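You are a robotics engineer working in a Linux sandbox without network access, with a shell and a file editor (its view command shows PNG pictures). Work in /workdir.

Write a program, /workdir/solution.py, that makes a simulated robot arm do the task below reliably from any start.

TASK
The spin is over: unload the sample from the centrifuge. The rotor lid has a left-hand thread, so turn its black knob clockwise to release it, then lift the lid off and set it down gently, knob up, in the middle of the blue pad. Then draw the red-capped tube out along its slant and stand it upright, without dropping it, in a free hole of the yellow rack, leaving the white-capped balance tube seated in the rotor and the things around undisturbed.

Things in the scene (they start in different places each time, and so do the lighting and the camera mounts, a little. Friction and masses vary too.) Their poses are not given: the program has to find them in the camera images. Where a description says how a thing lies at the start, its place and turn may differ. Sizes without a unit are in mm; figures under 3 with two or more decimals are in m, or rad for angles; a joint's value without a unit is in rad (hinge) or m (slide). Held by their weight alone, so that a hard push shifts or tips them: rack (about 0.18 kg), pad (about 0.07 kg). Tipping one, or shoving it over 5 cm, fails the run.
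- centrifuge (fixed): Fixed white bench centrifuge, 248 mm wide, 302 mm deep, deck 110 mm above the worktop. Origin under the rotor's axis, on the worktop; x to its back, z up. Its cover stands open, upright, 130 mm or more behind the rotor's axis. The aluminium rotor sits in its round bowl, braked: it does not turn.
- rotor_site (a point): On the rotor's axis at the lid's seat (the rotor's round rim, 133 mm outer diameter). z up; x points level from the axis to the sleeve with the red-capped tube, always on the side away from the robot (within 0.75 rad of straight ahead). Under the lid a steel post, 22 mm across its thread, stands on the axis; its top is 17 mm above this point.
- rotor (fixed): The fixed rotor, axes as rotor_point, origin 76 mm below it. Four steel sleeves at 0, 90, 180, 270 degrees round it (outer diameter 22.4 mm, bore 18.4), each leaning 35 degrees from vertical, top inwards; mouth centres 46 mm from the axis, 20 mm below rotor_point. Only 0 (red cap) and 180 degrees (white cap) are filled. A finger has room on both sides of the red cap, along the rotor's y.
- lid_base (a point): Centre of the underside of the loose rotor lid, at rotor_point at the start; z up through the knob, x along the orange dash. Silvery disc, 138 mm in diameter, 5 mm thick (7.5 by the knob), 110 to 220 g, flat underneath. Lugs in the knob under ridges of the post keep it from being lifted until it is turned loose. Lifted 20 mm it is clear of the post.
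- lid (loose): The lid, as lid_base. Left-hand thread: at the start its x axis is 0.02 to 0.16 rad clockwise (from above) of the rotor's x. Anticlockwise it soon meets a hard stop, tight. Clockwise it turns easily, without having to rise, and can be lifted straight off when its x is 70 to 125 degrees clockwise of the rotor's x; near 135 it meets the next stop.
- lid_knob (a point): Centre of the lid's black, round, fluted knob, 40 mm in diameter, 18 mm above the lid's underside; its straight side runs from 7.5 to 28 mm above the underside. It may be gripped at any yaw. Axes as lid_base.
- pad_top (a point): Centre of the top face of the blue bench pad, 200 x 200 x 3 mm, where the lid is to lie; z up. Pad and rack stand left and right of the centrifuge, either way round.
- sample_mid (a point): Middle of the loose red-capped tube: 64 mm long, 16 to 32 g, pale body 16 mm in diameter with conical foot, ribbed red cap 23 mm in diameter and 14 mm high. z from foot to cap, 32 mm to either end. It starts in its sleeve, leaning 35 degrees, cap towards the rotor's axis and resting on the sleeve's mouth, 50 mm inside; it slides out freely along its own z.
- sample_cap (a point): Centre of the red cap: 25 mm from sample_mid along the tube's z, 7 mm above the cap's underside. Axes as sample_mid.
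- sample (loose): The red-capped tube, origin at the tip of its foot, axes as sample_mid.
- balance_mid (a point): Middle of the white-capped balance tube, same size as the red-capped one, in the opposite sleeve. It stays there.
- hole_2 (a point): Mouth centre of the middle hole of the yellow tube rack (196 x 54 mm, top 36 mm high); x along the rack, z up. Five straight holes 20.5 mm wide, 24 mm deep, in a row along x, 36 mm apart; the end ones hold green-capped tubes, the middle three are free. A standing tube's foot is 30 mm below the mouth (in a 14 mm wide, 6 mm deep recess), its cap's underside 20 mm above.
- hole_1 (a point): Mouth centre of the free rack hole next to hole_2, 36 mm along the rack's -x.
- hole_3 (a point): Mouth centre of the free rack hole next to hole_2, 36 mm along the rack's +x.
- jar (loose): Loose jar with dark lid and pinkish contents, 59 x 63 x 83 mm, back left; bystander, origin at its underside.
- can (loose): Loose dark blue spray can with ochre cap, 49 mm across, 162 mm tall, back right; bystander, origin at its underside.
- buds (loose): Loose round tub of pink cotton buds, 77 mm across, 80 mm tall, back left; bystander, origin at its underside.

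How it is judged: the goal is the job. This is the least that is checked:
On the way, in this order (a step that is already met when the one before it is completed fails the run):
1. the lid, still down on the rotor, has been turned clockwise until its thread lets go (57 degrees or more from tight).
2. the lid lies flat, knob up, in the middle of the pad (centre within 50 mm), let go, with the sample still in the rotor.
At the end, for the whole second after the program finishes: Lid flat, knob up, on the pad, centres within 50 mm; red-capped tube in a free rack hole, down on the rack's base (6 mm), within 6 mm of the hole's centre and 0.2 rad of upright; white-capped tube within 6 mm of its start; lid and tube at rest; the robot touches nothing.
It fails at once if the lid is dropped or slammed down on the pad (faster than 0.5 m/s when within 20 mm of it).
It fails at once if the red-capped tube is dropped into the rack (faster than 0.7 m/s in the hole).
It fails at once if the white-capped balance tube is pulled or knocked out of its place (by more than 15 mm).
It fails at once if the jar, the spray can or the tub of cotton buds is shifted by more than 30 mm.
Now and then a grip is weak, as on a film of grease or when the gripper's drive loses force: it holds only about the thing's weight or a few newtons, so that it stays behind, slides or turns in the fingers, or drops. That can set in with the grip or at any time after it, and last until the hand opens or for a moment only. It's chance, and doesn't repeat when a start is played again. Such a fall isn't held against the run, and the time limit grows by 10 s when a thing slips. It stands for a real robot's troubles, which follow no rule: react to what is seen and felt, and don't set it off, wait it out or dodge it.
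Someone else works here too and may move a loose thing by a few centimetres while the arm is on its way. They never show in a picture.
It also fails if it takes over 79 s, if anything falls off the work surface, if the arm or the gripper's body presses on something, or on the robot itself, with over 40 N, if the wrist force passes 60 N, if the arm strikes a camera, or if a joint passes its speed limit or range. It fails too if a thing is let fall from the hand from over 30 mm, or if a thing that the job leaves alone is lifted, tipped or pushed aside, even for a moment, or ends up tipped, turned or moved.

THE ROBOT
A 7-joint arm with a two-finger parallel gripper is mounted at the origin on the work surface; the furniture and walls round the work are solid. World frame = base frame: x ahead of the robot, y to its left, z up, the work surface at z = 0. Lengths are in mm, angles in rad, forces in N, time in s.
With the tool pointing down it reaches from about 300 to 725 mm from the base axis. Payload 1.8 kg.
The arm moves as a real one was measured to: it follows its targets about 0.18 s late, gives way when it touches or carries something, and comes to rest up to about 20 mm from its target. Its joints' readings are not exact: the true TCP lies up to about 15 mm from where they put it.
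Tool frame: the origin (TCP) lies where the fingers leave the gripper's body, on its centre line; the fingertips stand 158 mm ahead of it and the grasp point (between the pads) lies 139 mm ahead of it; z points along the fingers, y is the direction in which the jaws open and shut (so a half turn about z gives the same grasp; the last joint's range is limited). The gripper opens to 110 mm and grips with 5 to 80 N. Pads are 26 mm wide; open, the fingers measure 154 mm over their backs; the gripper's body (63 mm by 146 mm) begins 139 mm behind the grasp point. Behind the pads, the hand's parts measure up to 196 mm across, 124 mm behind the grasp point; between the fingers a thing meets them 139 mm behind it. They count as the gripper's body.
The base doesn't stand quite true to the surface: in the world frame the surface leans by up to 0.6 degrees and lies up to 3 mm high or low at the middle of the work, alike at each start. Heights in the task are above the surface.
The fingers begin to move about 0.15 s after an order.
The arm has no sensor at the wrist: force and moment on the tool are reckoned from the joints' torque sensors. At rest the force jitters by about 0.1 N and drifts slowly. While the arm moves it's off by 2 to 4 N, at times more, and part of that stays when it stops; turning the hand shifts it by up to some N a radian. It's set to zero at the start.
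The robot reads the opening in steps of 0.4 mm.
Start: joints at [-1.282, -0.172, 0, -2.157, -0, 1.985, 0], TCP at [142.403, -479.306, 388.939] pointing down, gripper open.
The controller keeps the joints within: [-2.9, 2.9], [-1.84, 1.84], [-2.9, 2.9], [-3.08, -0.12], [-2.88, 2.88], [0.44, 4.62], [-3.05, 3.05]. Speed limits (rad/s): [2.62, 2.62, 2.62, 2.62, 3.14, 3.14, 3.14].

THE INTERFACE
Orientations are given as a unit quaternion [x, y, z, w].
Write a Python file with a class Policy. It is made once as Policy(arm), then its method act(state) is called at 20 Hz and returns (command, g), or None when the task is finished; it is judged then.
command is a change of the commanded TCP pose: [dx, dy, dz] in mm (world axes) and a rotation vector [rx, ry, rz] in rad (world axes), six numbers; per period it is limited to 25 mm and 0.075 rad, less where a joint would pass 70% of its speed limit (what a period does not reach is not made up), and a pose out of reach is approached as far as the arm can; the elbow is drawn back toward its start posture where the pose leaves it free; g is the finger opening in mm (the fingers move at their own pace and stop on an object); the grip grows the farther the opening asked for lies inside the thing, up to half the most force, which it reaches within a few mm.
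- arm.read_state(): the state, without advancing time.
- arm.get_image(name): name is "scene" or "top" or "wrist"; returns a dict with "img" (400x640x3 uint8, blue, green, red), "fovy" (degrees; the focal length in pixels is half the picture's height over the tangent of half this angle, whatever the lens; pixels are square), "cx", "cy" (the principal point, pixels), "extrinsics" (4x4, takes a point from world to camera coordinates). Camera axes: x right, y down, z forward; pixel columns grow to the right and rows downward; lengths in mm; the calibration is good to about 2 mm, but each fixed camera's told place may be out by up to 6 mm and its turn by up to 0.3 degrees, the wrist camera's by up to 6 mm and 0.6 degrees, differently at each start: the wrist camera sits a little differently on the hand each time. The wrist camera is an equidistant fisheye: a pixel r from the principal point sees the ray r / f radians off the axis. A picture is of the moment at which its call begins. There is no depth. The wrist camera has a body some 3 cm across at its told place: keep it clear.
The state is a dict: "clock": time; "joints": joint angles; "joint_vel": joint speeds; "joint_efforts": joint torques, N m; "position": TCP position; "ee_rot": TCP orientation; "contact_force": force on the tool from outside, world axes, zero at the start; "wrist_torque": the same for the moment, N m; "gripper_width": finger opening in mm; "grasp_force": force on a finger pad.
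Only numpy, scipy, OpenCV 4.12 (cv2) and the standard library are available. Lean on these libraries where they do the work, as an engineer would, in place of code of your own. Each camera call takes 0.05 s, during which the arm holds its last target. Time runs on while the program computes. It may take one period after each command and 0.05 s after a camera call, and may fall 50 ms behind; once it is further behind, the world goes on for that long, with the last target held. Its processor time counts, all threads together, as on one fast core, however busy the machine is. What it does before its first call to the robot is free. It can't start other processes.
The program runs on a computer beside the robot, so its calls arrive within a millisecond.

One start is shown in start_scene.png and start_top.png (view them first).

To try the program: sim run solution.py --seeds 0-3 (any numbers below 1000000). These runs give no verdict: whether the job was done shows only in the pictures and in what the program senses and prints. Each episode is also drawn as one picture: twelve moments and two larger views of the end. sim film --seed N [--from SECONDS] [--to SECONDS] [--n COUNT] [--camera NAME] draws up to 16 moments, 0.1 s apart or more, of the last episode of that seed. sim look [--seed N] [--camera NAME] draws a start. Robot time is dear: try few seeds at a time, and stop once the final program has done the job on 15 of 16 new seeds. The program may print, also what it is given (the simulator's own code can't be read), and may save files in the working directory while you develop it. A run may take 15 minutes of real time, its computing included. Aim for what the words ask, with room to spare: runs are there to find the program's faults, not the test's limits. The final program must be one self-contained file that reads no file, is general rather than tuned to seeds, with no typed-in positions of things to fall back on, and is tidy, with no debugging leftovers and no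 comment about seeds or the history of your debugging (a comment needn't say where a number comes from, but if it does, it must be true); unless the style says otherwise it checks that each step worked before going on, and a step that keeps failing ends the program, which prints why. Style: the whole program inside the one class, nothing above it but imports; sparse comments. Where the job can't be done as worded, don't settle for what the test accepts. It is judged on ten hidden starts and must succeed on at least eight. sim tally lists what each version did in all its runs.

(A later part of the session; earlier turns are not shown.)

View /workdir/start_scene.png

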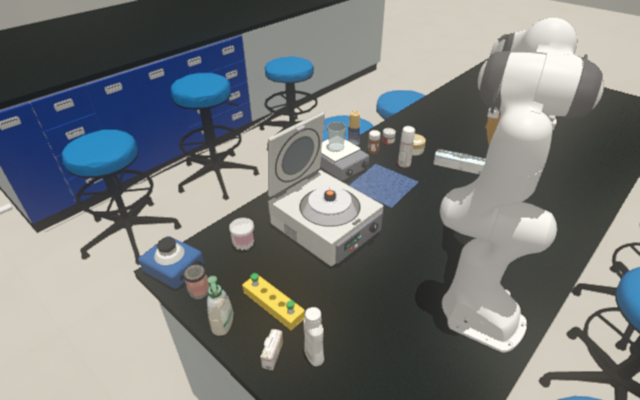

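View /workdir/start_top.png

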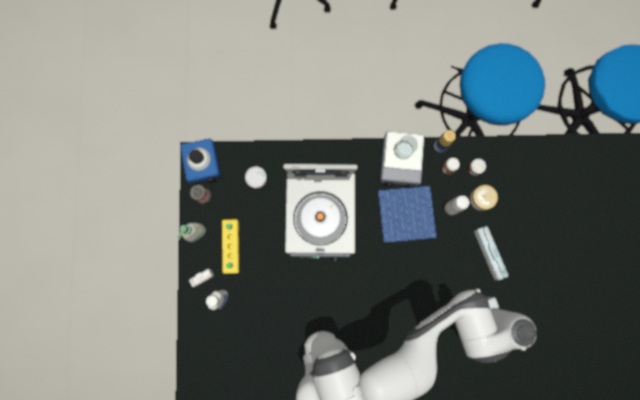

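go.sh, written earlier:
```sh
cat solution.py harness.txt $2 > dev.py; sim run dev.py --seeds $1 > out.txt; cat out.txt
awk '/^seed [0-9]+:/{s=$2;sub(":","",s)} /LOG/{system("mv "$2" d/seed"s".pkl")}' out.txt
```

```bash
cd /workdir && cp solution.py sol_v300.py && sed -n 1,480p solution.py
```

```bash
cd /workdir && sed -n 480,1000p solution.py
```

```bash
cd /workdir && cat t13.py t12.py t10.py off.py go.sh; ls
```

```text
import itertools

import cv2
import numpy as np
from scipy.optimize import least_squares
from scipy.spatial import ConvexHull
from scipy.spatial.distance import cdist
from scipy.spatial.transform import Rotation


class Policy:
    """Unloads the centrifuge.

    Steps are generators that yield once per control period and return what went wrong, if anything.
    The hand's position is the point midway between the fingertips, as the joints report it. That is
    only locally true, so each thing is measured with the wrist camera just before it is touched.
    """

    UP = np.array([0.0, 0.0, 1.0])
    TIP = np.array([0.0, 0.0, 158.0])
    FLIP = Rotation.from_euler("x", np.pi)
    TRIES = 4
    AMPLE_ROOM = 40.0

    # Hue, saturation and chroma bounds; a hue range may wrap round.
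    ORANGE = ((5, 80, 50), (30, 255, 255))
    DASH = ((5, 65, 45), (35, 255, 255))
    AMBER = ((10, 70, 36), (31, 255, 255))
    YELLOW = ((22, 85, 42), (38, 255, 255))
    BLUE = ((100, 45, 20), (122, 195, 255))
    RED = ((172, 75, 32), (11, 255, 255))

    MARK_RADIUS = 10.85  # orange disc on the knob
    MARK_HEIGHT = 31.0  # above the lid's underside
    KNOB_GRIP = 19.0  # fingertips below the disc
    LOOSE_TURN = np.radians(88)
    SEAT_HEIGHT = 131.0  # the rotor's rim above the worktop
    RING_RADIUS = 98.7  # black seal round the bowl
    RING_DEPTH = 24.0  # below the rotor's rim
    SLANT = np.radians(35)
    LYING = np.radians(85)  # lean of a tube that rests on its cap's edge and its shoulder
    FOOT = 57.0  # from the cap's centre
    CAP = [(10.7, 6.8), (10.7, -6.8)]
    BODY = [(8, -7), (8, -44), (2, -FOOT)]

    # Modified Denavit-Hartenberg rows (a, d, alpha in quarter turns) and a rough model of the arm's give.
    LINKS = [(0, 333, 0), (0, 0, -1), (0, 316, 1), (82.5, 0, 1), (-82.5, 384, -1), (0, 0, 1), (88, 0, 1)]
    JOINT_STIFFNESS = np.diag([40.0, 30, 50, 25, 35, 25, 10])
    TOOL_STIFFNESS = np.diag([400e-6] * 3 + [13.0] * 3)
    JOINT_FRICTION = np.array([0.3, 1.15, 0.3, 1.05, 0.5, 0.7, 0.33])

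    # Points on the hand, from the fingertips: fingers, body, camera, wrist and the wrist's side bracket.
    HAND_POINTS = np.array([point for part in (
        ((-13, 13), (-30, 30), (-15,)),
        ((-13, 13), (-48, 0, 48), (-50,)),
        ((-13, 13), (-62, -20, 20, 62), (-85, -120)),
        ((-32, 32), (-80, -40, 0, 40, 80), (-143, -190, -235)),
        ((60, 98), (-10, 34), (-203, -240)),
        ((-46, 0, 46), (-46, 0, 46), (-260, -330)),
        ((68,), (68,), (-265,)),
    ) for point in itertools.product(*part)], float)

    def __init__(self, arm):
        cv2.setNumThreads(1)
        self.arm = arm
        self.state = arm.read_state()
        self.tip, self.hand = self.hand_pose(self.state)
        self.goal = (self.tip, self.hand)
        self.recent_goals = [self.goal] * 5
        self.commanded = (np.array(self.state["position"]), self.hand)
        self.error, self.bias, self.rubbing = np.zeros(6), np.zeros(6), np.zeros(7)
        self.compliant = False
        self.opening = 110.0
        self.mount = np.eye(4)
        self.overview = self.clutter = self.clutter_gap = self.seat = self.pad = self.rack = None
        self.loose_yaw = self.as_gripped = self.in_hand = None
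        self.steps = self.job()

    def act(self, state):
        self.state = state
        self.tip, self.hand = self.hand_pose(state)
        try:
            next(self.steps)
        except StopIteration:
            return None
        except RuntimeError as reason:
            print(f"Stopped: {reason}.")
            return None
        return self.track(), self.opening

    def job(self):
        self.calibrate()
        self.survey()
        yield from self.unload_lid()
        yield from self.unload_tube()
        self.report("the lid is on the pad and the tube is in the rack")

    def report(self, news):
        print(f"{self.state['clock']:.1f} s: {news}.")

    # ---- the lid ----

    def unload_lid(self):
        mark = self.seat + self.UP * self.MARK_HEIGHT
        for _ in range(self.TRIES):
            trouble = (yield from self.take_lid(mark)) or (yield from self.lay_lid())
            if not trouble:
                return
            self.report(trouble)
            mark = yield from self.search_lid()
            if self.on_pad(mark):
                return
        raise RuntimeError(f"the lid could not be moved to the pad ({trouble})")

    def take_lid(self, mark):
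        self.opening = 70.0
        grip = mark - self.UP * self.KNOB_GRIP
        yaw = max((0.3, -0.6, 1.5, -1.5, 2.1, -2.1), key=lambda yaw: min(self.room(grip, self.pointing(yaw)), 5))
        if self.room(grip, self.pointing(yaw)) <= 0 and np.linalg.norm((mark - self.seat)[:2]) > 10:
            raise RuntimeError("there is no room for the hand at the lid's knob")
        if np.linalg.norm(mark - self.tip) > 35:
            yield from self.travel(mark + self.UP * 50, self.pointing(yaw))
        mark, dash = self.see_lid(self.look("wrist"), mark)
        if mark is None:
            return "the knob is not where it was expected"
        if self.loose_yaw is None:
            if dash is None:
                return "the lid's dash is not in sight"
            self.seat, self.loose_yaw = mark - self.UP * self.MARK_HEIGHT, dash - self.LOOSE_TURN

        seated = np.linalg.norm(mark - self.UP * self.MARK_HEIGHT - self.seat) < 10
        yaw, turn = self.angles(self.goal[1])[0], 0.0
        if seated and dash is not None and abs(self.wrap(dash - self.loose_yaw)) > 0.12:
            turn = self.wrap(dash - self.loose_yaw)
            yaw = self.loose_yaw + turn + np.clip(-self.loose_yaw - turn / 2, -0.5, 0.5)
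        yield from self.approach(mark + self.UP * 12, self.pointing(yaw))
        mark, _ = self.see_lid(self.look("wrist"), mark)
        if mark is None:
            return "the knob went out of sight"
        yield from self.reach(mark - self.UP * self.KNOB_GRIP, self.goal[1], -self.UP)
        if not (yield from self.grip(27)):
            yield from self.let_go(70, 35)
            return "the fingers have no firm hold of the knob"

        if turn:
            yield from self.move(self.goal[0], self.pointing(yaw - turn))
            yield from self.pause(0.3)
            _, dash = self.see_lid(self.look("wrist"), mark)
            if dash is None or abs(self.wrap(dash - self.loose_yaw)) > 0.2:
                yield from self.let_go(70, 35)
                yield from self.approach(self.goal[0], self.pointing(self.loose_yaw + turn / 2))
                return "the lid did not turn with the hand"
        return (yield from self.lift_lid())

    def lift_lid(self):
        low, caught = self.goal[0], self.pushed(-self.UP, 14)
        if not (yield from self.move(low + self.UP * 28, speed=35, until=lambda: caught() or self.slack())):
            view = self.look("wrist")
            mark, _ = self.see_lid(view, self.tip + self.UP * self.KNOB_GRIP)
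            if mark is None or mark[2] - view["tip"][2] > self.KNOB_GRIP - 8:
                self.compliant = False
                return None
        if not self.empty():
            yield from self.move(low, speed=35, until=self.pushed(self.UP, 25 if caught() else 10))
        yield from self.let_go(70, 10 if self.empty() else 35)
        return "the lid did not come up with the hand"

    def lay_lid(self):
        self.survey_bench(self.look("top"))
        hand = max((self.pointing(yaw) for yaw in np.radians([0, -45, -90, 45, 90])),
                   key=lambda hand: self.room(self.pad[:3] + self.UP * (self.MARK_HEIGHT - self.KNOB_GRIP), hand))
        yield from self.travel(self.pad[:3] + self.UP * 160, hand, until=self.empty)
        for clearance in (35, 10):
            view = self.look("wrist")
            mark, _ = self.see_lid(view, self.tip + self.UP * self.KNOB_GRIP)
            if self.empty():
                return "the lid slipped out of the hand"
            self.see_pad(view)
            hold = self.UP * self.MARK_HEIGHT + (-self.UP * self.KNOB_GRIP if mark is None else view["tip"] - mark)
            yield from self.lower(self.pad[:3] + hold + self.UP * clearance, until=self.empty)
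        if self.empty():
            return "the lid slipped out of the hand"

        # A lid that hangs askew touches early, and is pressed level before it is let go.
        self.compliant = True
        down = self.pad[:3] + hold
        touching, pressing = self.pushed(self.UP, 5), self.pushed(self.UP, 14)
        yield from self.move(down - self.UP * 22, speed=18,
                             until=lambda: pressing() or (touching() and self.tip[2] < down[2] + 5))
        yield from self.ease_off()
        yield from self.let_go(70, 45)
        view = self.look("wrist")
        self.see_pad(view)
        mark, _ = self.see_lid(view, self.pad[:3] + self.UP * self.MARK_HEIGHT)
        return None if self.on_pad(mark) else "the lid does not lie in the middle of the pad"

    def on_pad(self, mark):
        if mark is None:
            return False
        offset = mark - self.pad[:3]
        return np.linalg.norm(offset[:2]) < 25 and abs(offset[2] - self.MARK_HEIGHT) < 12

    def search_lid(self):
        self.opening, self.compliant = 70.0, False
        yield from self.pause(0.6)
        for spot in (None, self.tip, self.pad, self.seat):
            if spot is not None:
                yield from self.travel(np.r_[spot[:2], 250], self.pointing(0.0), height=250)
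            view = self.look("wrist")
            mark, _ = self.see_lid(view, self.tip - self.UP * 25, within=450)
            if mark is not None:
                self.see_pad(view)
                return mark
        for patch in self.knobs(self.look("top"), self.MARK_HEIGHT):
            if patch["halo"] > 120:
                return patch["place"]
        raise RuntimeError("the lid is nowhere to be seen with its knob up")

    # ---- the tube ----

    def unload_tube(self):
        fetch = self.draw_tube()
        for _ in range(self.TRIES):
            trouble = (yield from fetch) or (yield from self.stand_tube())
            if not trouble:
                return
            self.report(trouble)
            fetch = yield from self.search_tube()
            if fetch is None:
                return
        raise RuntimeError(f"the tube could not be moved to the rack ({trouble})")

    def sleeve(self, yaw):
        """Cap centre and axis of a tube seated in the sleeve at this yaw."""
        axis = -self.pointing(yaw, self.SLANT).apply(self.UP)
        return self.seat + [46 * np.cos(yaw), 46 * np.sin(yaw), -20] + 7 * axis, axis

    def over_sleeve(self, yaw, distance):
        # A little steeper than the tube and off its centre, the fingers pass the post.
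        cap, axis = self.sleeve(yaw)
        hand = self.pointing(yaw, self.SLANT - 0.1)
        return cap + axis * distance + hand.apply([2.5, 0, 0]), hand

    def draw_tube(self, yaw=None):
        self.opening = 44.0
        distances = (70, 22) if yaw is None else (22,)
        yaw = self.loose_yaw + self.LOOSE_TURN + 0.12 if yaw is None else yaw
        for distance in distances:
            yield from self.travel(*self.over_sleeve(yaw, distance))
            yaw = self.see_rotor(self.look("wrist"))
            if yaw is None:
                return "the red cap is not in its sleeve"
        cap, axis = self.sleeve(yaw)
        yield from self.reach(*self.over_sleeve(yaw, -4), -axis)
        if not (yield from self.grip_cap(cap, axis)):
            return "the fingers have no firm hold of the cap"

        start, snagged = self.goal[0], self.pushed(-axis, 18)
        off_post = self.pointing(yaw, self.SLANT).apply([5, 0, 0])
        failed = yield from self.move(start + axis * 30, speed=30, until=lambda: snagged() or self.slack())
        if not failed and np.linalg.norm(self.see_held_cap(self.look("wrist"))[0] - self.as_gripped[0]) < 3:
            self.compliant = False
            if not (yield from self.move(start + axis * 58 + off_post, speed=30, until=snagged)):
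                return None
        if not self.empty():
            yield from self.move(start, speed=30, until=self.pushed(axis, 28 if snagged() else 10))
        yield from self.let_go(44, 5 if self.empty() else 28)
        return "the tube did not come out with the hand"

    def grip_cap(self, cap, axis):
        if not (yield from self.grip(14)):
            yield from self.let_go(44, 28)
            return False
        cap, axis = self.hand.inv().apply([cap - self.tip, axis])
        swing = np.arctan2(axis[0], -axis[2])
        self.in_hand = self.as_gripped = (cap * [1, 0, 1], swing)
        self.in_hand = self.as_gripped = (self.see_held_cap(self.look("wrist"), slide=0.1)[0], swing)
        return True

    @staticmethod
    def swung(swing):
        """Axis, in the hand's frame, of a tube that has this angle to the fingers."""
        return np.array([np.sin(swing), 0, -np.cos(swing)])

    def over_hole(self, yaw, clearance):
        """Pose of the hand that holds the tube upright, its foot this far above the middle hole's mouth."""
        cap, swing = self.in_hand
        hand = self.pointing(yaw, np.clip(self.as_gripped[1], swing - 0.04, swing + 0.04))
        return self.rack[:3] + self.UP * clearance - hand.apply(cap - self.FOOT * self.swung(swing)), hand

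    def room_at_rack(self, swing):
        """Room for the hand and its yaw: side-on to the centrifuge, unless another way has more room."""
        yaws = np.sign(self.rack[1] - self.seat[1]) * np.radians([90, -90, 60, -60, 120, -120, 150, 30, -30, 0])
        rooms = [self.room(self.rack[:3] + self.UP * 23, self.pointing(yaw, swing)) for yaw in yaws]
        return max(rooms), yaws[np.argmax(rooms)]

    def stand_tube(self):
        for attempt in range(self.TRIES):
            swing = self.in_hand[1]
            room, yaw = self.room_at_rack(swing)
            if room <= 0 and abs(swing) > 0.3:
                raise RuntimeError("there is no room for the hand to stand the tube up")
            yield from self.travel(*self.over_hole(yaw, 80 + 10 * attempt), height=230, until=self.empty)
            trouble = None
            for clearance in (24, 8, 5):
                if self.empty():
                    return "the tube slipped out of the hand"
                view = self.look("wrist")
                if not self.see_rack(view):
                    trouble = "the rack is not in sight"
                    break
                if clearance < 24:
                    self.see_held_tube(view)
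                if abs(self.in_hand[1] - swing) > 0.2:
                    trouble = "the tube has turned in the fingers"
                    break
                yield from self.lower(*self.over_hole(yaw, clearance), until=self.empty)
            trouble = trouble or (yield from self.insert_tube(yaw))
            if not trouble:
                yield from self.let_go(44, 55)
                return None if self.see_racked(self.look("wrist")) else "the tube does not stand in the rack"
            self.report(trouble)
            yield from self.move(self.goal[0] + self.UP * 60)
        raise RuntimeError(trouble)

    def insert_tube(self, yaw):
        blocked = self.pushed(self.UP, 5)
        yield from self.move(*self.over_hole(yaw, -44), speed=24, until=lambda: blocked() or self.empty())
        yield from self.ease_off()
        if self.empty() or self.tip[2] < self.over_hole(yaw, -19)[0][2]:
            return None
        return "the tube did not enter the hole"

    def search_tube(self):
        """The step that fetches the tube from where it is now, or None if it stands in the rack."""
        self.opening, self.compliant = 44.0, False
        yield from self.pause(0.6)
        yaw = self.angles(self.goal[1])[0]
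        at_rotor = np.linalg.norm((self.tip - self.seat)[:2]) < 70
        for spot in (None, self.seat if at_rotor else self.tip):
            if spot is not None:
                yield from self.move(self.goal[0] + self.UP * 30)
                yield from self.move(np.r_[spot[:2], 230])
                yield from self.approach(self.goal[0], self.pointing(yaw))
            view = self.look("wrist")
            if self.see_racked(view):
                return None
            if at_rotor:
                sleeve_yaw = self.see_rotor(view)
                if sleeve_yaw is not None:
                    return self.draw_tube(sleeve_yaw)
        cap, _ = self.see_lying_tube(view, self.tip, within=450)
        if cap is not None:
            return self.pick_up_tube(cap)

        yield from self.travel(np.r_[self.pad[:2], 230], self.pointing(0.0), height=230)
        red_before = cv2.dilate(self.colour_mask(self.overview, self.RED), None, iterations=2)
        for patch in self.blobs(self.look("top"), self.RED, 12):
            if not red_before[patch["mask"] > 0].any() and np.linalg.norm(patch["place"] - self.pad[:3]) > 40:
                return self.pick_up_tube(patch["place"] + self.UP * self.ground(patch["place"]))
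        raise RuntimeError("the tube has fallen out of sight")

    def pick_up_tube(self, cap):
        """Takes a fallen tube at a slant from its cap's end, first moving it if it lies in a tight place."""
        hands = [self.pointing(yaw) for yaw in (self.angles(self.goal[1])[0], 0.0)]
        hovers = [(cap - hand.apply([30, 0, rise]), hand) for rise in (90, 150, 210) for hand in hands]
        hover = next((pose for pose in hovers if self.room(*pose) > 0), None)
        if hover is None or np.linalg.norm((cap - self.seat)[:2]) < self.RING_RADIUS:
            raise RuntimeError("the tube has fallen where the hand cannot get at it")
        yield from self.travel(*hover, height=230)
        cap, heading = self.see_lying_tube(self.look("wrist"), cap, within=150)
        if cap is None:
            return "the fallen tube is not where it was expected"
        hand = self.slanted_grip(cap, heading)
        if hand is not None:
            return (yield from self.take_lying_tube(cap, heading, hand))

        hand = max((hand for hand, _ in self.grips(heading, (0, 20, -20, -35))), key=lambda hand: self.room(cap, hand))
        if self.room(cap, hand) <= 0:
            raise RuntimeError("there is no room for the hand at the fallen tube")
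        spot, turn = self.clear_spot(heading, hand)
        trouble = yield from self.take_lying_tube(cap, heading, hand)
        if trouble:
            return trouble
        heading, hand = heading + turn, Rotation.from_euler("z", turn) * hand
        tip = spot - hand.apply(self.in_hand[0])
        yield from self.travel(tip + self.UP * 14, hand, until=self.empty)
        if self.empty():
            return "the tube slipped out of the hand"
        yield from self.move(tip - self.UP * 14, speed=24, until=self.pushed(self.UP, 5))
        yield from self.ease_off()
        yield from self.let_go(44, 30)
        return (yield from self.take_lying_tube(spot, heading, self.slanted_grip(spot, heading)))

    def take_lying_tube(self, cap, heading, hand):
        yield from self.move(np.r_[cap[:2], self.goal[0][2]], hand)
        yield from self.approach(cap + self.UP * 30, hand)
        cap, seen = self.see_lying_tube(self.look("wrist"), cap, within=25)
        if cap is None or abs(self.wrap(seen - heading)) > 0.35:
            return "the fallen tube has rolled on"
        yield from self.reach(cap + hand.apply([0, 0, 4]), hand, -self.UP)
        if not (yield from self.grip_cap(cap, self.lying(heading))):
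            return "the fingers have no firm hold of the cap"
        self.compliant = False
        yield from self.move(self.goal[0] + self.UP * 70)
        return None

    def grips(self, heading, tilts):
        """Hands that straddle a lying tube, camera towards its foot or its cap, and the swing each gives."""
        return [(self.pointing(self.wrap(heading + about), sign * tilt), sign * (tilt - self.LYING))
                for tilt in np.radians(tilts) for about, sign in ((0, 1), (np.pi, -1))]

    def slanted_grip(self, cap, heading, gap=0.0):
        return next((hand for hand, swing in self.grips(heading, (45, 35))
                     if self.room(cap, hand) > gap and self.room_at_rack(swing)[0] > 0), None)

    def clear_spot(self, heading, hand):
        """A bare place on the worktop near the rack, and a turn that leaves the tube there fit for a slanted grip."""
        spots = [np.array([radius * np.cos(angle), radius * np.sin(angle), 0])
                 for radius in (350, 420, 490) for angle in np.linspace(-1.4, 1.4, 21)]
        for spot in sorted(spots, key=lambda spot: np.linalg.norm(spot - self.rack[:3])):
            spot[2] = self.ground(spot) + 11.5
            if min(*self.gaps(spot[None]), np.linalg.norm(spot - self.pad[:3]) - 120) < 70:
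                continue
            for turn in sorted(np.radians(np.arange(-180, 180, 30)), key=abs):
                if (self.room(spot, Rotation.from_euler("z", turn) * hand) > 15
                        and self.slanted_grip(spot, heading + turn, gap=15) is not None):
                    return spot, turn
        raise RuntimeError("there is no clear place in which to regrip the fallen tube")

    def lying(self, heading):
        """Axis of a lying tube whose foot points towards heading."""
        return -self.pointing(heading, self.LYING).apply(self.UP)

    # ---- room for the hand ----

    def gaps(self, points):
        """Sideways distances from points to the clutter, the deck, the open cover and the rack."""
        behind, aside, _ = (points - self.seat).T
        along, across, _ = Rotation.from_euler("z", -self.rack[3]).apply(points - self.rack[:3]).T
        pixels = np.float32(self.project(self.overview, points))[None]
        return (cv2.remap(self.clutter_gap, pixels, None, cv2.INTER_NEAREST)[0],
                np.maximum(np.abs(aside) - 135, np.abs(behind - 25) - 160),
                np.maximum(np.abs(aside) - 135, np.abs(behind - 160) - 42),
                np.maximum(np.abs(along) - 100, np.abs(across) - 29))

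    def ground(self, point):
        """Height of the deck, the rack or the worktop below a point."""
        _, to_deck, _, to_rack = self.gaps(point)
        worktop = sorted([(self.pad[1], self.pad[2] - 3), (self.rack[1], self.rack[2] - 36)])
        return 110 if to_deck < 0 else self.rack[2] if to_rack < 0 else np.interp(point[1], *zip(*worktop))

    def holes(self, offsets):
        return self.rack[:3] + np.outer(offsets, [np.cos(self.rack[3]), np.sin(self.rack[3]), 0])

    def room(self, tip, hand):
        """Sideways gap between the hand in this pose and the things around, less one per point in the way."""
        wrist = tip + hand.apply([0, 0, -348])
        twist = self.angles(hand)[0] - np.arctan2(wrist[1], wrist[0])
        if not 300 < np.linalg.norm(wrist[:2]) < 780 or abs(twist) > 2.6:
            return -np.inf
        points = tip + hand.apply(self.HAND_POINTS)
        heights = points[:, 2]
        to_clutter, to_deck, to_cover, to_rack = self.gaps(points)
        to_green_caps = cdist(points[:, :2], self.holes([-72, 72])[:, :2]).min(axis=1)
        if np.any(to_rack[heights < 38] < 0) or np.any(to_green_caps[heights < 72] < 20):
            return -np.inf
        gaps = np.r_[to_clutter[heights < 225], to_deck[heights < 110], to_cover[heights < 385]]
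        return gaps.min(initial=self.AMPLE_ROOM) - np.count_nonzero(gaps <= 0)

    # ---- moving ----

    def hand_pose(self, state):
        hand = Rotation.from_quat(state["ee_rot"])
        return state["position"] + hand.apply(self.TIP), hand

    def pointing(self, yaw, tilt=0.0, roll=0.0):
        """Hand with its camera side facing yaw and its fingers tilted that way from straight down."""
        return Rotation.from_euler("ZYX", [yaw, -tilt, roll]) * self.FLIP
```

```text

    def angles(self, hand):
        return (hand * self.FLIP).as_euler("ZYX") * [1, -1, 1]

    @staticmethod
    def wrap(angle):
        return (angle + np.pi) % (2 * np.pi) - np.pi

    @staticmethod
    def difference(to, start):
        return np.r_[to[0] - start[0], (to[1] * start[1].inv()).as_rotvec()]

    def jacobian(self, point):
        frame, origin, columns = np.eye(3), np.zeros(3), []
        for (a, d, alpha), angle in zip(self.LINKS, self.state["joints"]):
            origin = origin + frame[:, 0] * a
            frame = frame @ Rotation.from_euler("XZ", [alpha * np.pi / 2, angle]).as_matrix()
            origin = origin + frame[:, 2] * d
            columns.append(np.r_[np.cross(frame[:, 2], point - origin), frame[:, 2]])
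        return np.transpose(columns)

    def track(self):
        """Command that makes the hand follow self.goal: feedback plus a lead against joint friction."""
        self.recent_goals = self.recent_goals[1:] + [self.goal]
        before, self.error = self.error, self.difference(self.recent_goals[0], (self.tip, self.hand))
        advance = self.difference(self.goal, self.recent_goals[-2])
        speedup = advance - self.difference(self.recent_goals[-2], self.recent_goals[-3])
        bound = np.repeat([6.0, 0.02], 3)
        before, error = np.clip([before, self.error], -bound, bound) * (not self.compliant)
        change = error - before
        if np.all(np.abs(self.difference(self.goal, self.recent_goals[0])) < 2.5 * bound):
            self.bias = np.clip(self.bias + 0.08 * error, -3 * bound, 3 * bound)

        at_tip, at_tcp = self.jacobian(self.tip), self.jacobian(self.state["position"])
        wanted = np.linalg.pinv(at_tip) @ (150 * error + 750 * change + 1000 * advance)
        self.rubbing = np.clip(self.rubbing + wanted, -1, 1)
        stiffness = self.JOINT_STIFFNESS + at_tcp.T @ self.TOOL_STIFFNESS @ at_tcp
        lead = self.bias + 0.3 * error + change + 2.5 * np.clip(speedup, -bound / 2, bound / 2)
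        lead += at_tip @ np.linalg.solve(stiffness, self.rubbing * self.JOINT_FRICTION)

        hand = Rotation.from_rotvec(lead[3:]) * self.goal[1]
        step = self.difference((self.goal[0] + lead[:3] - hand.apply(self.TIP), hand), self.commanded)
        step /= max(1.0, np.linalg.norm(step[:3]) / 25, np.linalg.norm(step[3:]) / 0.075)
        self.commanded = (self.commanded[0] + step[:3], Rotation.from_rotvec(step[3:]) * self.commanded[1])
        return step

    def move(self, tip, hand=None, speed=130, until=None):
        """Straight, minimum-jerk move. Returns True if `until` cut it short."""
        start, first = self.goal[0], self.angles(self.goal[1])
        last = first if hand is None else self.angles(hand)
        length, angle = np.linalg.norm(tip - start), np.linalg.norm(last - first)
        seconds = max(length / speed, np.sqrt(length / 110), angle / 0.75, np.sqrt(angle))
        for u in np.linspace(0, 1, int(seconds * 20) + 2)[1:]:
            share = u ** 3 * (10 - 15 * u + 6 * u * u)
            self.goal = (start + share * (tip - start), self.pointing(*(first + share * (last - first))))
            yield
            if until and until():
                return True
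        return False

    def approach(self, tip, hand=None, until=None):
        """Moves and comes to rest, stopping short if the hand lands on something."""
        landed = self.pushed(self.UP, 12)
        if not (yield from self.move(tip, hand, until=lambda: landed() or (until and until()))):
            yield from self.settle(2.0)
        elif landed():
            yield from self.ease_off()

    def travel(self, tip, hand, height=200, until=None):
        """Goes up, across in front of the open cover, and down, unless the target is close by."""
        start = self.goal[0]
        distance = np.linalg.norm((tip - start)[:2])
        if distance > 60 or (hand * self.goal[1].inv()).magnitude() > 0.7:
            first, last = (np.r_[end[:2], max(end[2], height)] for end in (start, tip))
            crosses = distance > 60 and min(start[1], tip[1]) - 160 < self.seat[1] < max(start[1], tip[1]) + 160
            front = [self.seat[0] + 30 if crosses else np.inf, np.inf, np.inf]
            route = (first, None), (np.minimum(first, front), None), (np.minimum(last, front), hand), (last, hand)
            for corner, facing in route:
                if (yield from self.move(corner, facing, speed=245, until=until)):
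                    return
        yield from self.approach(tip, hand, until)

    def lower(self, tip, hand=None, until=None):
        """Lines up above the target before going down to it."""
        if np.linalg.norm((tip - self.goal[0])[:2]) > 8:
            yield from self.move(np.r_[tip[:2], max(tip[2], self.goal[0][2])], hand, until=until)
        yield from self.approach(tip, hand, until)

    def reach(self, tip, hand, direction):
        """Lines the open fingers up with a thing and slides them over it, stopping if they touch."""
        lined_up = tip - direction * ((tip - self.goal[0]) @ direction)
        if np.linalg.norm(lined_up - self.goal[0]) > 4:
            yield from self.move(lined_up, hand)
        if (yield from self.move(tip, hand, speed=35, until=self.pushed(-direction, 9))):
            yield from self.move(self.tip - 2 * direction)
        yield from self.settle(1.0)

    def ease_off(self):
        yield from self.move(np.r_[self.goal[0][:2], max(self.tip[2] + 0.5, self.goal[0][2])])

    def settle(self, tolerance):
        yield from self.pause(0.3)
        for _ in range(20):
            if np.linalg.norm(self.error[:3]) < tolerance:
                return
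            yield

    @staticmethod
    def pause(seconds):
        for _ in range(round(seconds * 20)):
            yield

    def pushed(self, direction, newtons):
        """Test for a force on the hand that has grown by this much from now on."""
        before = np.array(self.state["contact_force"])
        return lambda: (self.state["contact_force"] - before) @ direction > newtons

    def empty(self):
        return self.state["gripper_width"] < self.opening + 1.5 and self.state["grasp_force"] < 1

    def slack(self):
        return self.state["grasp_force"] < 7

    def grip(self, opening):
        self.opening, self.compliant = opening, True
        yield from self.pause(0.6)
        return not self.slack()

    def let_go(self, opening, retreat):
        self.opening = opening
        yield from self.pause(0.5)
        self.compliant = False
        yield from self.move(self.tip - self.hand.apply(self.UP) * retreat)
        yield from self.pause(0.25)

    # ---- pictures ----

    def look(self, name):
        state = self.arm.read_state()
        view = dict(self.arm.get_image(name))
        hue, saturation, view["value"] = cv2.split(cv2.cvtColor(view["img"], cv2.COLOR_BGR2HSV))
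        view["chroma"] = cv2.multiply(saturation, view["value"], scale=1 / 255)
        view["colour"] = cv2.merge([hue, saturation, view["chroma"]])
        view["f"] = view["img"].shape[0] / 2 / np.tan(np.radians(view["fovy"] / 2))
        view["centre"] = np.array([view["cx"], view["cy"]])
        view["fisheye"] = name == "wrist"
        view["tip"], view["hand"] = self.hand_pose(state)
        view["width"] = state["gripper_width"]
        pose = np.linalg.inv(view["extrinsics"]) @ (self.mount if name == "wrist" else np.eye(4))
        view["axes"], view["origin"] = pose[:3, :3], pose[:3, 3]
        view["hidden"] = np.zeros(view["img"].shape[:2], np.uint8)
        if name == "wrist":
            profile = [(-0.8, 1.5), (5, 1.5), (23, -40), (36, -80), (46, -125), (-0.8, -135)]
            for side in (-1, 1):
                view["hidden"] |= self.silhouette(view, self.finger(view, side, profile, 14.2))
        return view

    @staticmethod
    def project(view, points):
        local = (np.atleast_2d(points) - view["origin"]) @ view["axes"]
        radius = np.linalg.norm(local[:, :2], axis=1, keepdims=True) + 1e-9
        reach = np.arctan2(radius, local[:, 2:]) if view["fisheye"] else radius / local[:, 2:]
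        return view["centre"] + view["f"] * reach * local[:, :2] / radius

    @staticmethod
    def rectify(view, pixels):
        flat = (np.atleast_2d(pixels) - view["centre"]) / view["f"]
        radius = np.linalg.norm(flat, axis=1, keepdims=True) + 1e-9
        return flat * np.tan(radius) / radius if view["fisheye"] else flat

    def on_level(self, view, pixels, height):
        flat = self.rectify(view, pixels)
        rays = np.c_[flat, np.ones(len(flat))] @ view["axes"].T
        return view["origin"] + rays * (height - view["origin"][2]) / np.minimum(rays[:, 2:], -1e-3)

    def silhouette(self, view, points):
        hull = cv2.convexHull(np.int32(self.project(view, points) * 16))
        return cv2.fillConvexPoly(np.zeros_like(view["hidden"]), hull, 255, shift=4)

    @staticmethod
    def pixels_of(mask):
        return np.argwhere(mask)[:, ::-1]

    @staticmethod
    def colour_mask(view, colour):
        low, high = colour
        spans = [(low[0], high[0])] if low[0] <= high[0] else [(low[0], 180), (0, high[0])]
        masks = [cv2.inRange(view["colour"], (a, *low[1:]), (b, *high[1:])) for a, b in spans]
        return np.bitwise_or.reduce(masks) & ~view["hidden"]

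    def blobs(self, view, colour, height, least=12):
        """Patches of a colour, with the place and area they would have at the given height."""
        count, labels, stats, centres = cv2.connectedComponentsWithStats(self.colour_mask(view, colour))
        found = []
        for i in range(1, count):
            if stats[i, cv2.CC_STAT_AREA] >= least:
                place, right, below = self.on_level(view, centres[i] + [(0, 0), (1, 0), (0, 1)], height)
                area = stats[i, cv2.CC_STAT_AREA] * np.linalg.norm(np.cross(right - place, below - place))
                found.append({"mask": np.uint8(labels == i), "pixel": centres[i], "place": place, "area": area})
        return found

    def rectangle(self, view, mask, height):
        """Centre and yaw of the long side of a patch lying at the given height."""
        points = self.on_level(view, self.pixels_of(mask), height)
        centre, size, degrees = cv2.minAreaRect(np.ascontiguousarray(points[:, :2], np.float32))
        return np.r_[centre, height, np.radians(degrees + 90 * (size[0] < size[1]))]

    @staticmethod
    def outline(view, mask, lacking=0):
        """Sub-pixel boundary, away from the fingers, of a patch with more red than the lacking channel."""
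        x, y, w, h = cv2.boundingRect(cv2.dilate(mask, None, iterations=3))
        mask, crop = mask[y:y + h, x:x + w], np.float32(view["img"][y:y + h, x:x + w])
        excess = np.maximum(crop[:, :, 2] - crop[:, :, lacking], 0) * cv2.dilate(mask, None)
        share = np.maximum(excess / (cv2.dilate(excess, None, iterations=2) + 1), cv2.erode(mask, None))
        fine = np.uint8(cv2.resize(share, None, fx=3, fy=3) > 0.5)
        contours, _ = cv2.findContours(fine, cv2.RETR_EXTERNAL, cv2.CHAIN_APPROX_NONE)
        pixels = (np.vstack(contours)[:, 0] - 1) / 3 + (x, y)
        column, row = np.int32(pixels.round()).T
        pixels = pixels[cv2.dilate(view["hidden"], None, iterations=2)[row, column] == 0]
        return pixels[::len(pixels) // 200 + 1]

    # ---- shapes and their fit ----

    @staticmethod
    def finger(view, side, profile, half_width=13.0):
        points = [(x, side * (view["width"] / 2 + y), z) for y, z in profile for x in (-half_width, half_width)]
        return view["tip"] + view["hand"].apply(points)

    @staticmethod
    def lathe(centre, axis, profile):
        """Points on rings, given as (radius, distance along the axis)."""
        angles = np.linspace(0, 2 * np.pi, 32, endpoint=False)
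        across = np.cross(axis, np.eye(3)[np.argmin(np.abs(axis))])
        across /= np.linalg.norm(across)
        ring = np.outer(np.cos(angles), across) + np.outer(np.sin(angles), np.cross(axis, across))
        return np.vstack([centre + axis * along + ring * radius for radius, along in profile])

    @staticmethod
    def block(pose, length, width, height):
        """Corners of a box whose top face has its centre and yaw at pose."""
        corners = itertools.product((-length / 2, length / 2), (-width / 2, width / 2), (0, -height))
        return pose[:3] + Rotation.from_euler("z", pose[3]).apply(list(corners))

    def outside(self, view, pixels, flat_points):
        """Signed distances, in pixels, from the convex hull of rectified points."""
        sides = ConvexHull(flat_points, qhull_options="QJ").equations
        return view["f"] * (self.rectify(view, pixels) @ sides[:, :2].T + sides[:, 2]).max(axis=1)

    def misfit(self, view, pixels, points):
        local = (points - view["origin"]) @ view["axes"]
        return self.outside(view, pixels, local[:, :2] / local[:, 2:])

    def fit(self, view, pixels, model, guess, spread, slack=1.5, swell=0.0):
        """Parameters of a convex model that match an outline, and the share of the outline that agrees."""
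        if len(pixels) < 15:
            return guess, 0.0

        def gaps(step):
            return self.misfit(view, pixels, model(guess + step * spread)) - swell

        def residuals(step, scale):
            gap = gaps(step) / scale
            return np.r_[scale * np.sign(gap) * np.sqrt(np.log1p(gap ** 2)), step]

        step = np.zeros(len(guess))
        for scale in (3 * slack, slack / 2):
            step = least_squares(residuals, step, ftol=1e-3, max_nfev=20, args=(scale,)).x
        return guess + step * spread, np.mean(np.abs(gaps(step)) < slack)

    # ---- finding things ----

    def calibrate(self):
        """Corrects the wrist camera's mounting so that the fingertips appear where they are."""
        view = self.look("wrist")
        view["hidden"][:] = 0
        patches = self.blobs(view, self.AMBER, 0, least=2500)
        edge = np.vstack([self.outline(view, patch["mask"]) for patch in patches] or [np.empty((0, 2))])
        wedges = [self.finger(view, side, [(0, 0), (1.5, 0), (37.5, -70), (0, -70)]) for side in (-1, 1)]
        tips = [wedge[:2].mean(axis=0) for wedge in wedges]

        def remount(step):
            self.mount[:3, :3] = Rotation.from_rotvec(0.005 * step[3:]).as_matrix()
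            self.mount[:3, 3] = 5 * step[:3]
            return dict(view, axes=view["axes"] @ self.mount[:3, :3],
                        origin=view["origin"] + view["axes"] @ self.mount[:3, 3])

        def residuals(step, near):
            moved = remount(step)
            return np.concatenate([self.misfit(moved, *pair) for pair in zip(near, wedges)] + [0.5 * step])

        step = np.zeros(6)
        for _ in range(2):
            near = [edge[np.linalg.norm(edge - self.project(remount(step), tip), axis=1) < 45] for tip in tips]
            if min(map(len, near)) < 10:
                raise RuntimeError("the wrist camera does not see the fingertips")
            step = least_squares(residuals, step, loss="soft_l1", f_scale=0.5, ftol=1e-4, args=(near,)).x
        remount(step)

    def survey(self):
        self.overview = self.look("top")
        marks = self.knobs(self.overview, self.SEAT_HEIGHT + self.MARK_HEIGHT)
        if not marks:
            raise RuntimeError("the lid is not in the overhead picture")
        self.seat = max(marks, key=lambda patch: patch["halo"])["place"] - self.UP * self.MARK_HEIGHT
        self.survey_bench(self.overview)

    def survey_bench(self, view):
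        """Rough places of the pad and the rack. Whatever else stays bright on the worktop is clutter."""
        for patch in self.blobs(view, self.BLUE, 3):
            if 36000 < patch["area"] < 52000 and np.linalg.norm(patch["place"]) < 850:
                self.pad = self.rectangle(view, patch["mask"], 3)
        for patch in self.blobs(view, self.YELLOW, 36):
            if 8000 < patch["area"] < 18000 and self.rack is None:
                self.rack = self.rectangle(view, patch["mask"], 36)
        if self.pad is None or self.rack is None:
            raise RuntimeError("the rack or the pad is not in the overhead picture")
        bright = cv2.inRange(view["value"], 95, 255)
        for pose, size in ((self.pad, (225, 225, 3)), (self.rack, (220, 80, 36)),
                           (np.r_[self.seat + [25, 0, 0], 0], (350, 300, self.SEAT_HEIGHT))):
            bright &= ~self.silhouette(view, self.block(pose, *size))
        bright = cv2.dilate(cv2.erode(bright, None), None, iterations=4)
        self.clutter = bright if self.clutter is None else self.clutter & bright
        self.clutter_gap = cv2.distanceTransform(~self.clutter, cv2.DIST_L2, 3) * view["origin"][2] / view["f"]

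    def see_block(self, view, colour, pose, size):
        """Pose of a coloured box near where it was last seen, and whether it was seen now."""
        masks = [patch["mask"] for patch in self.blobs(view, colour, pose[2], least=150)
                 if np.linalg.norm(patch["place"] - pose[:3]) < 135]
        if not masks:
            return pose, False
        # Glare spreads the colour over the worktop, but only weakly and without sharp edges.
        mask, chroma = np.bitwise_or.reduce(masks), view["chroma"]
        strong = np.percentile(chroma[mask > 0], 90)
        mask = cv2.morphologyEx(mask * (chroma > 0.3 * strong), cv2.MORPH_OPEN, None)
        near = cv2.dilate(mask, None) > cv2.dilate(view["hidden"], None, iterations=2)
        edges = cv2.Canny(cv2.resize(chroma, None, fx=3, fy=3, interpolation=cv2.INTER_CUBIC),
                          0.35 * strong, 0.6 * strong, L2gradient=True)
        pixels = (self.pixels_of(edges & cv2.resize(np.uint8(near), edges.shape[::-1])) - 1) / 3
        if len(pixels) < 100:
            return pose, False
        pixels = pixels[self.outside(view, pixels, self.rectify(view, pixels)) > -2]
        best, best_share = pose, 0.6
        for guess in (self.rectangle(view, mask, pose[2]), pose):
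            found, share = self.fit(view, pixels[::len(pixels) // 300 + 1], lambda x: self.block(x, *size),
                                    guess, [30, 30, 8, 0.3], swell=0.5)
            if share > best_share and abs(found[2] - size[2]) < 20:
                best, best_share = found, share
            if best_share > 0.85:
                break
        return best, best is not pose

    def see_pad(self, view):
        self.pad, _ = self.see_block(view, self.BLUE, self.pad, (200, 200, 3))

    def see_rack(self, view):
        self.rack, seen = self.see_block(view, self.YELLOW, self.rack, (196, 54, 36))
        return seen

    def knobs(self, view, height):
        """Orange patches with the black knob round them and the silvery lid round that."""
        found, whiteness = [], view["value"] - view["chroma"]
        for patch in self.blobs(view, self.ORANGE, height):
            radius = np.sqrt(cv2.countNonZero(patch["mask"]) / np.pi)
            if radius > 25 or max(cv2.boundingRect(patch["mask"])[2:]) > 3.2 * radius:
                continue
            polar = cv2.warpPolar(whiteness, (50, 48), tuple(patch["pixel"]), 5 * radius,
                                  cv2.INTER_LINEAR + cv2.WARP_FILL_OUTLIERS)
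            knob, lid = polar[:, 10:16], polar[:, 30:40]
            if np.percentile(lid, 75) > 1.15 * np.median(knob, axis=0).min() + 15:
                found.append(dict(patch, halo=np.percentile(lid, 30)))
        return found

    def see_lid(self, view, expected, within=60):
        """Centre of the knob's orange disc and yaw of the lid's dash; None for what is not seen."""
        patches = sorted(self.knobs(view, expected[2]), key=lambda patch: np.linalg.norm(patch["place"] - expected))
        for patch in patches[:3]:
            mark, share = self.fit(view, self.outline(view, patch["mask"]),
                                   lambda x: self.lathe(x, self.UP, [(self.MARK_RADIUS, 0)]), patch["place"], within)
            if share > 0.7 and np.linalg.norm(mark - expected) < within and mark[2] > 0:
                pixels = self.pixels_of(self.colour_mask(view, self.DASH))
                spokes = (self.on_level(view, pixels, mark[2] - self.MARK_HEIGHT + 5) - mark)[:, :2]
                spokes = spokes[np.abs(np.linalg.norm(spokes, axis=1) - 52) < 12]
                return mark, np.arctan2(*np.median(spokes, axis=0)[::-1]) if len(spokes) > 10 else None
        return None, None

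    def see_ring(self, view):
        """Updates the rotor's place from the black seal round its bowl."""
        value = view["value"]
        dip = cv2.morphologyEx(value, cv2.MORPH_BLACKHAT, np.ones((9, 9), np.uint8))
        darkest = value - cv2.erode(value, np.ones((25, 25), np.uint8)) < 22
        pixels = self.pixels_of(darkest & (dip > 20) & (dip > 0.4 * value) & (view["hidden"] == 0))
        guess = self.seat - self.UP * self.RING_DEPTH
        radii = np.linalg.norm(self.on_level(view, pixels, guess[2]) - guess, axis=1)
        pixels = pixels[np.abs(radii - self.RING_RADIUS) < 18]
        centre, share = self.fit(view, pixels[::len(pixels) // 500 + 1],
                                 lambda x: self.lathe(x, self.UP, [(self.RING_RADIUS, 0)]), guess, 15, slack=3.0)
        if share > 0.6:
            self.seat = centre + self.UP * self.RING_DEPTH

    def see_rotor(self, view):
        """Yaw of the sleeve in which the red-capped tube is seated, or None."""
        self.see_ring(view)
        for patch in self.blobs(view, self.RED, self.sleeve(0)[0][2], least=100):
            spoke = patch["place"] - self.seat
            yaw = np.arctan2(spoke[1], spoke[0])
            if np.linalg.norm(patch["place"] - self.sleeve(yaw)[0]) < 6 and abs(yaw) < 1.0:
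                return yaw
        return None

    def paleness(self, view, cap_mask):
        """Positive where a tube's body may be, negative where it is not, zero where it would be hidden."""
        dimmest = 0.6 * min(np.percentile(view["value"][cap_mask > 0], 20), 130)
        vivid = np.uint8(view["colour"][:, :, 1] > 115)
        evidence = ((view["value"] > dimmest) & (vivid == 0)) - 0.5 - 2.0 * cv2.erode(vivid, None, iterations=2)
        return evidence * ((view["hidden"] | cv2.dilate(cap_mask, None)) == 0)

    def held_shape(self, view, cap, swing, profile):
        return view["tip"] + view["hand"].apply(self.lathe(cap, self.swung(swing), profile))

    def see_held_cap(self, view, slide=0.6):
        """The cap's centre in the hand's frame, and its pixels if it is seen."""
        for patch in self.blobs(view, self.RED, view["tip"][2], least=150):
            if np.linalg.norm(patch["place"] - view["tip"]) < 30:
                cap, _ = self.fit(view, self.outline(view, patch["mask"], lacking=1),
                                  lambda x: self.held_shape(view, x, self.in_hand[1], self.CAP),
                                  self.as_gripped[0], [0.4, 0.05, slide])
                return cap, patch["mask"]
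        return self.in_hand[0], None

    def see_held_tube(self, view):
        """Updates how far the tube has slid and swung between the fingers."""
        cap, mask = self.see_held_cap(view)
        if mask is None:
            return
        mask |= self.silhouette(view, self.held_shape(view, cap, self.in_hand[1], self.CAP)) & ~view["hidden"]
        evidence, gripped = self.paleness(view, mask), self.as_gripped[1]

        def likeness(swing):
            body = self.silhouette(view, self.held_shape(view, cap, swing, self.BODY))
            return evidence[body > 0].sum() - 40 * abs(swing - gripped)

        self.in_hand = (cap, max(gripped + 0.1 * np.sinh(np.linspace(-3, 3, 61)), key=likeness))

    def see_lying_tube(self, view, expected, within):
        """Cap centre of a tube lying on the worktop or the deck and the heading of its foot, or None twice."""
        edges = cv2.morphologyEx(view["value"], cv2.MORPH_GRADIENT, None).clip(0, 40)

        def likeness(cap, heading, evidence):
            body, far_half = (self.silhouette(view, self.lathe(cap, self.lying(heading), profile))
                              for profile in (self.BODY, [(8, -30)] + self.BODY[1:]))
            return cv2.mean(evidence, far_half)[0] + cv2.mean(edges, body - cv2.erode(body, None))[0] / 40

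        best, best_score = (None, None), 0.0
        for patch in self.blobs(view, self.RED, 0, least=50):
            for level in (110, self.rack[2], 0):
                ground = self.ground(self.on_level(view, patch["pixel"], level + 11.5)[0])
                if abs(ground - level) < 15:
                    break
            place = self.on_level(view, patch["pixel"], min(ground, level + 3) + 11.5)[0]
            if np.linalg.norm(place - expected) > within:
                continue
            evidence = self.paleness(view, patch["mask"])
            score, heading = max((likeness(place, h, evidence), h) for h in np.radians(np.arange(-180, 180, 3)))
            cap, share = self.fit(view, self.outline(view, patch["mask"], lacking=1),
                                  lambda x: self.lathe(x, self.lying(heading), self.CAP), place, [5, 5, 0.3])
            if share > 0.65 and score > 0.82 and score * share > best_score:
                best, best_score = (cap, heading), score * share
        return best

    def see_racked(self, view):
        if np.linalg.norm((view["tip"] - self.rack[:3])[:2]) > 150:
            return False
        self.see_rack(view)
        caps = self.holes([-36, 0, 36]) + self.UP * 27
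        over_hole = any(np.linalg.norm(caps - patch["place"], axis=1).min() < 11
                        for patch in self.blobs(view, self.RED, caps[0, 2], least=100))
        return over_hole and self.see_lying_tube(view, caps[1], within=70)[0] is None
```

```text
from off import *
ims=[]
for n in (301,305):
  log,pics=load(n)
  for v in pics:
    if v['tag'][:5] in('stand','searc') and v['cam']=='wrist':
        p=at(v)
        if v['width']<30:p.see_held_tube(v)
        else: u=np.int32(p.project(v,p.rack[:3]+[0,0,30])[0]);print('cap',v['img'][u[1],u[0]],v['colour'][u[1],u[0]],'rack',v['colour'][u[1]-22,u[0]+20],p.see_racked(v))
        print(v['t'],p.in_hand)
        ims.append(draw(p,v,[p.held_shape(v,*p.in_hand,p.BODY)] if v['width']<30 else [],None,(240,130,120,170)))
sheet(ims,5)
from off import *
import sys,collections
def veil(v,c):
    if c is None: return v
    im=(np.clip(((v['img']/255.)**2.2)*c[3]+c[:3],0,1)**(1/2.2)*255).astype(np.uint8);return prep(dict(v,img=im,hidden=v['hidden'].copy()))
def meas(v,pics):
    p=at(v);t=v['tag'];o={};p.overview=pics[1];p.clutter_gap=np.zeros((400,640),np.float32);N=np.full(3,np.nan)
    if t[:5]=='calib':
        p.mount=np.eye(4);p.look=lambda n:v
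        try:p.calibrate();o['cal']=p.mount[:3,3]+p.mount[:3,:3]@[0,20,235]
        except RuntimeError:o['cal']=N
    if t[:7]=='survey:':
        p.look=lambda n:v;p.clutter=None
        try:p.survey();o['survey']=np.r_[p.seat,p.pad[:2],p.rack[:2]]/3
        except RuntimeError:o['survey']=np.full(7,np.nan)
    if v['cam']!='wrist':return o
    if t[:8] in('take_lid','lay_lid:','lift_lid'):
        m,d=p.see_lid(v,v['tip']-[0,0,10]);o['mark']=N if m is None else m/1.5
        if t[0]=='t':o['dash']=np.nan if d is None else d*30
    if t[:3]=='lay': r,ok=p.see_block(v,p.BLUE,p.pad,(200,200,3));o['pad']=r[:3]/2 if ok else N
    if t[:4]=='draw' and v['width']>40:y=p.see_rotor(v);o['cap']=N if y is None else p.sleeve(y)[0]
    if t[:4] in('draw','grip') and v['width']<30 and p.in_hand is not None:c,m=p.see_held_cap(v);o['heldcap']=N if m is None else c
    if t[:5]=='stand':
        o['rack']=p.rack[:3] if p.see_rack(v) else N
        if v['width']<30 and 88<v['tip'][2]<125:p.see_held_tube(v);o['foot']=p.in_hand[0]-57*p.swung(p.in_hand[1])
        if v['width']>30:o['racked']=9.*p.see_racked(v)
    return o
C={'white':np.array([.05,.05,.05,1]),'warm':np.array([.012,.035,.05,1]),'dim':np.array([0,0,0,.55])}
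bad=collections.defaultdict(list);tot=collections.Counter()
for n in sys.argv[1:]:
    log,pics=load(n)
    for v in pics:
        a=meas(v,pics);tot.update(a.keys())
        for k in a:
            if np.isnan(a[k]).any():bad['plain',k].append((n,v['t']))
        for c in C:
            b=meas(veil(v,C[c]),pics)
            for k in a:
                e=np.linalg.norm(a[k]-b[k])
                if not e<2 and not np.isnan(a[k]).any():bad[c,k].append('%s:%.1f'%(n,e))
print(tot)
for k in sorted(bad):print(k,*bad[k])
import off,sol_dbg,sys
off.Policy=sol_dbg.Policy
from off import *
for n in sys.argv[1:]:
    log,pics=load(n);print(n)
    for v in [v for v in pics if v['cam']=='wrist' and v['tag'][:8] in('search_t','pick_up_','take_lyi')]+[pics[-2]]:
        p=at(v);p.overview=pics[1];p.clutter_gap=cv2.distanceTransform(~p.clutter, cv2.DIST_L2, 3)*3.8
        c,h=p.see_lying_tube(v,v['tip'],450);print(' ',v['t'],v['tag'],c,h)
    print('  racked',p.see_racked(v))
    if c is not None:
        t0=time.process_time();G=p.grips(h,(45,35,0,20,-20,-35));r=[float(np.round(p.room(c,g))) for g,_ in G];print(r,p.slanted_grip(c,h),p.room_at_rack(-.7),p.room_at_rack(.7),p.room_at_rack(-.1))
        sp,t=p.clear_spot(h,G[4+np.argmax(r[4:])][0]);print(sp,t,p.angles(G[4+np.argmax(r[4:])][0]),p.angles(p.slanted_grip(sp,h+t)),time.process_time()-t0)
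import pickle,glob,time,numpy as np,cv2
from scipy.spatial.transform import Rotation as Ro
from solution import Policy
np.set_printoptions(precision=2,suppress=True,linewidth=200)
class Arm:
    def read_state(s): return s.d['st']
    def get_image(s,n): return s.d[n]
def mk(d):
    a=Arm();a.d=d;p=Policy.__new__(Policy);p.arm=a;p.mount=np.eye(4)
    p.hand_pose=lambda st:(st['position']+Ro.from_quat(st['ee_rot']).apply(p.TIP),Ro.from_quat(st['ee_rot']))
    return p
def load(n):
    log,pics=pickle.load(open('d/seed%s.pkl'%n,'rb'))
    for v in pics: v['hsv']=cv2.cvtColor(v['img'],cv2.COLOR_BGR2HSV)
    return log,pics
def at(v):
    p=Policy.__new__(Policy);p.__dict__.update(v['mem'])
    if isinstance(p.in_hand,np.ndarray): p.as_gripped=p.in_hand=(p.in_hand[0]*[1,0,1],np.arcsin(p.in_hand[1,0]))
    return p
def draw(p,v,bodies,px=None,box=(220,70,160,240),z=3):
    x,y,w,h=box;im=cv2.resize(v['img'][y:y+h,x:x+w],None,fx=z,fy=z,interpolation=cv2.INTER_CUBIC)
    f=lambda u:np.int32(((u-(x,y)+.5)*z-.5).round())
    for b in bodies: cv2.polylines(im,[cv2.convexHull(f(p.project(v,b)))],1,(255,0,255))
    if px is not None:
        for u in f(px): cv2.circle(im,tuple(map(int,u)),1,(255,128,0),-1)
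    return im
def sheet(ims,n):
    ims=ims+[ims[0]*0]*(-len(ims)%n);cv2.imwrite('m.png',np.vstack([np.hstack(ims[i:i+n]) for i in range(0,len(ims),n)]))
def prep(v):
    h,s,v['value']=cv2.split(cv2.cvtColor(v['img'],cv2.COLOR_BGR2HSV));v['chroma']=cv2.multiply(s,v['value'],scale=1/255);v['colour']=cv2.merge([h,s,v['chroma']]);return v
def load(n):
    log,pics=pickle.load(open('d/seed%s.pkl'%n,'rb'));return log,[prep(v) for v in pics]
cat solution.py harness.txt $2 > dev.py; sim run dev.py --seeds $1 > out.txt; cat out.txt
awk '/^seed [0-9]+:/{s=$2;sub(":","",s)} /LOG/{system("mv "$2" d/seed"s".pkl")}' out.txt
a.py
d
dev.py
ed.py
ends.py
go.sh
harness.txt
inj.txt
m.png
o1.txt
off.py
out.txt
p0.py
p1.py
p2.py
pics
show.py
sol_dbg.py
sol_v300.py
solution.py
start_scene.png
start_top.png
stop.txt
t1.py
t10.py
t11.py
t12.py
t13.py
t2.py
t3.py
t4.py
t5.py
t6.py
t7.py
t8.py
t9.py
v.py
v2.py
v3.py
v4.py
v5.py
w.png
```

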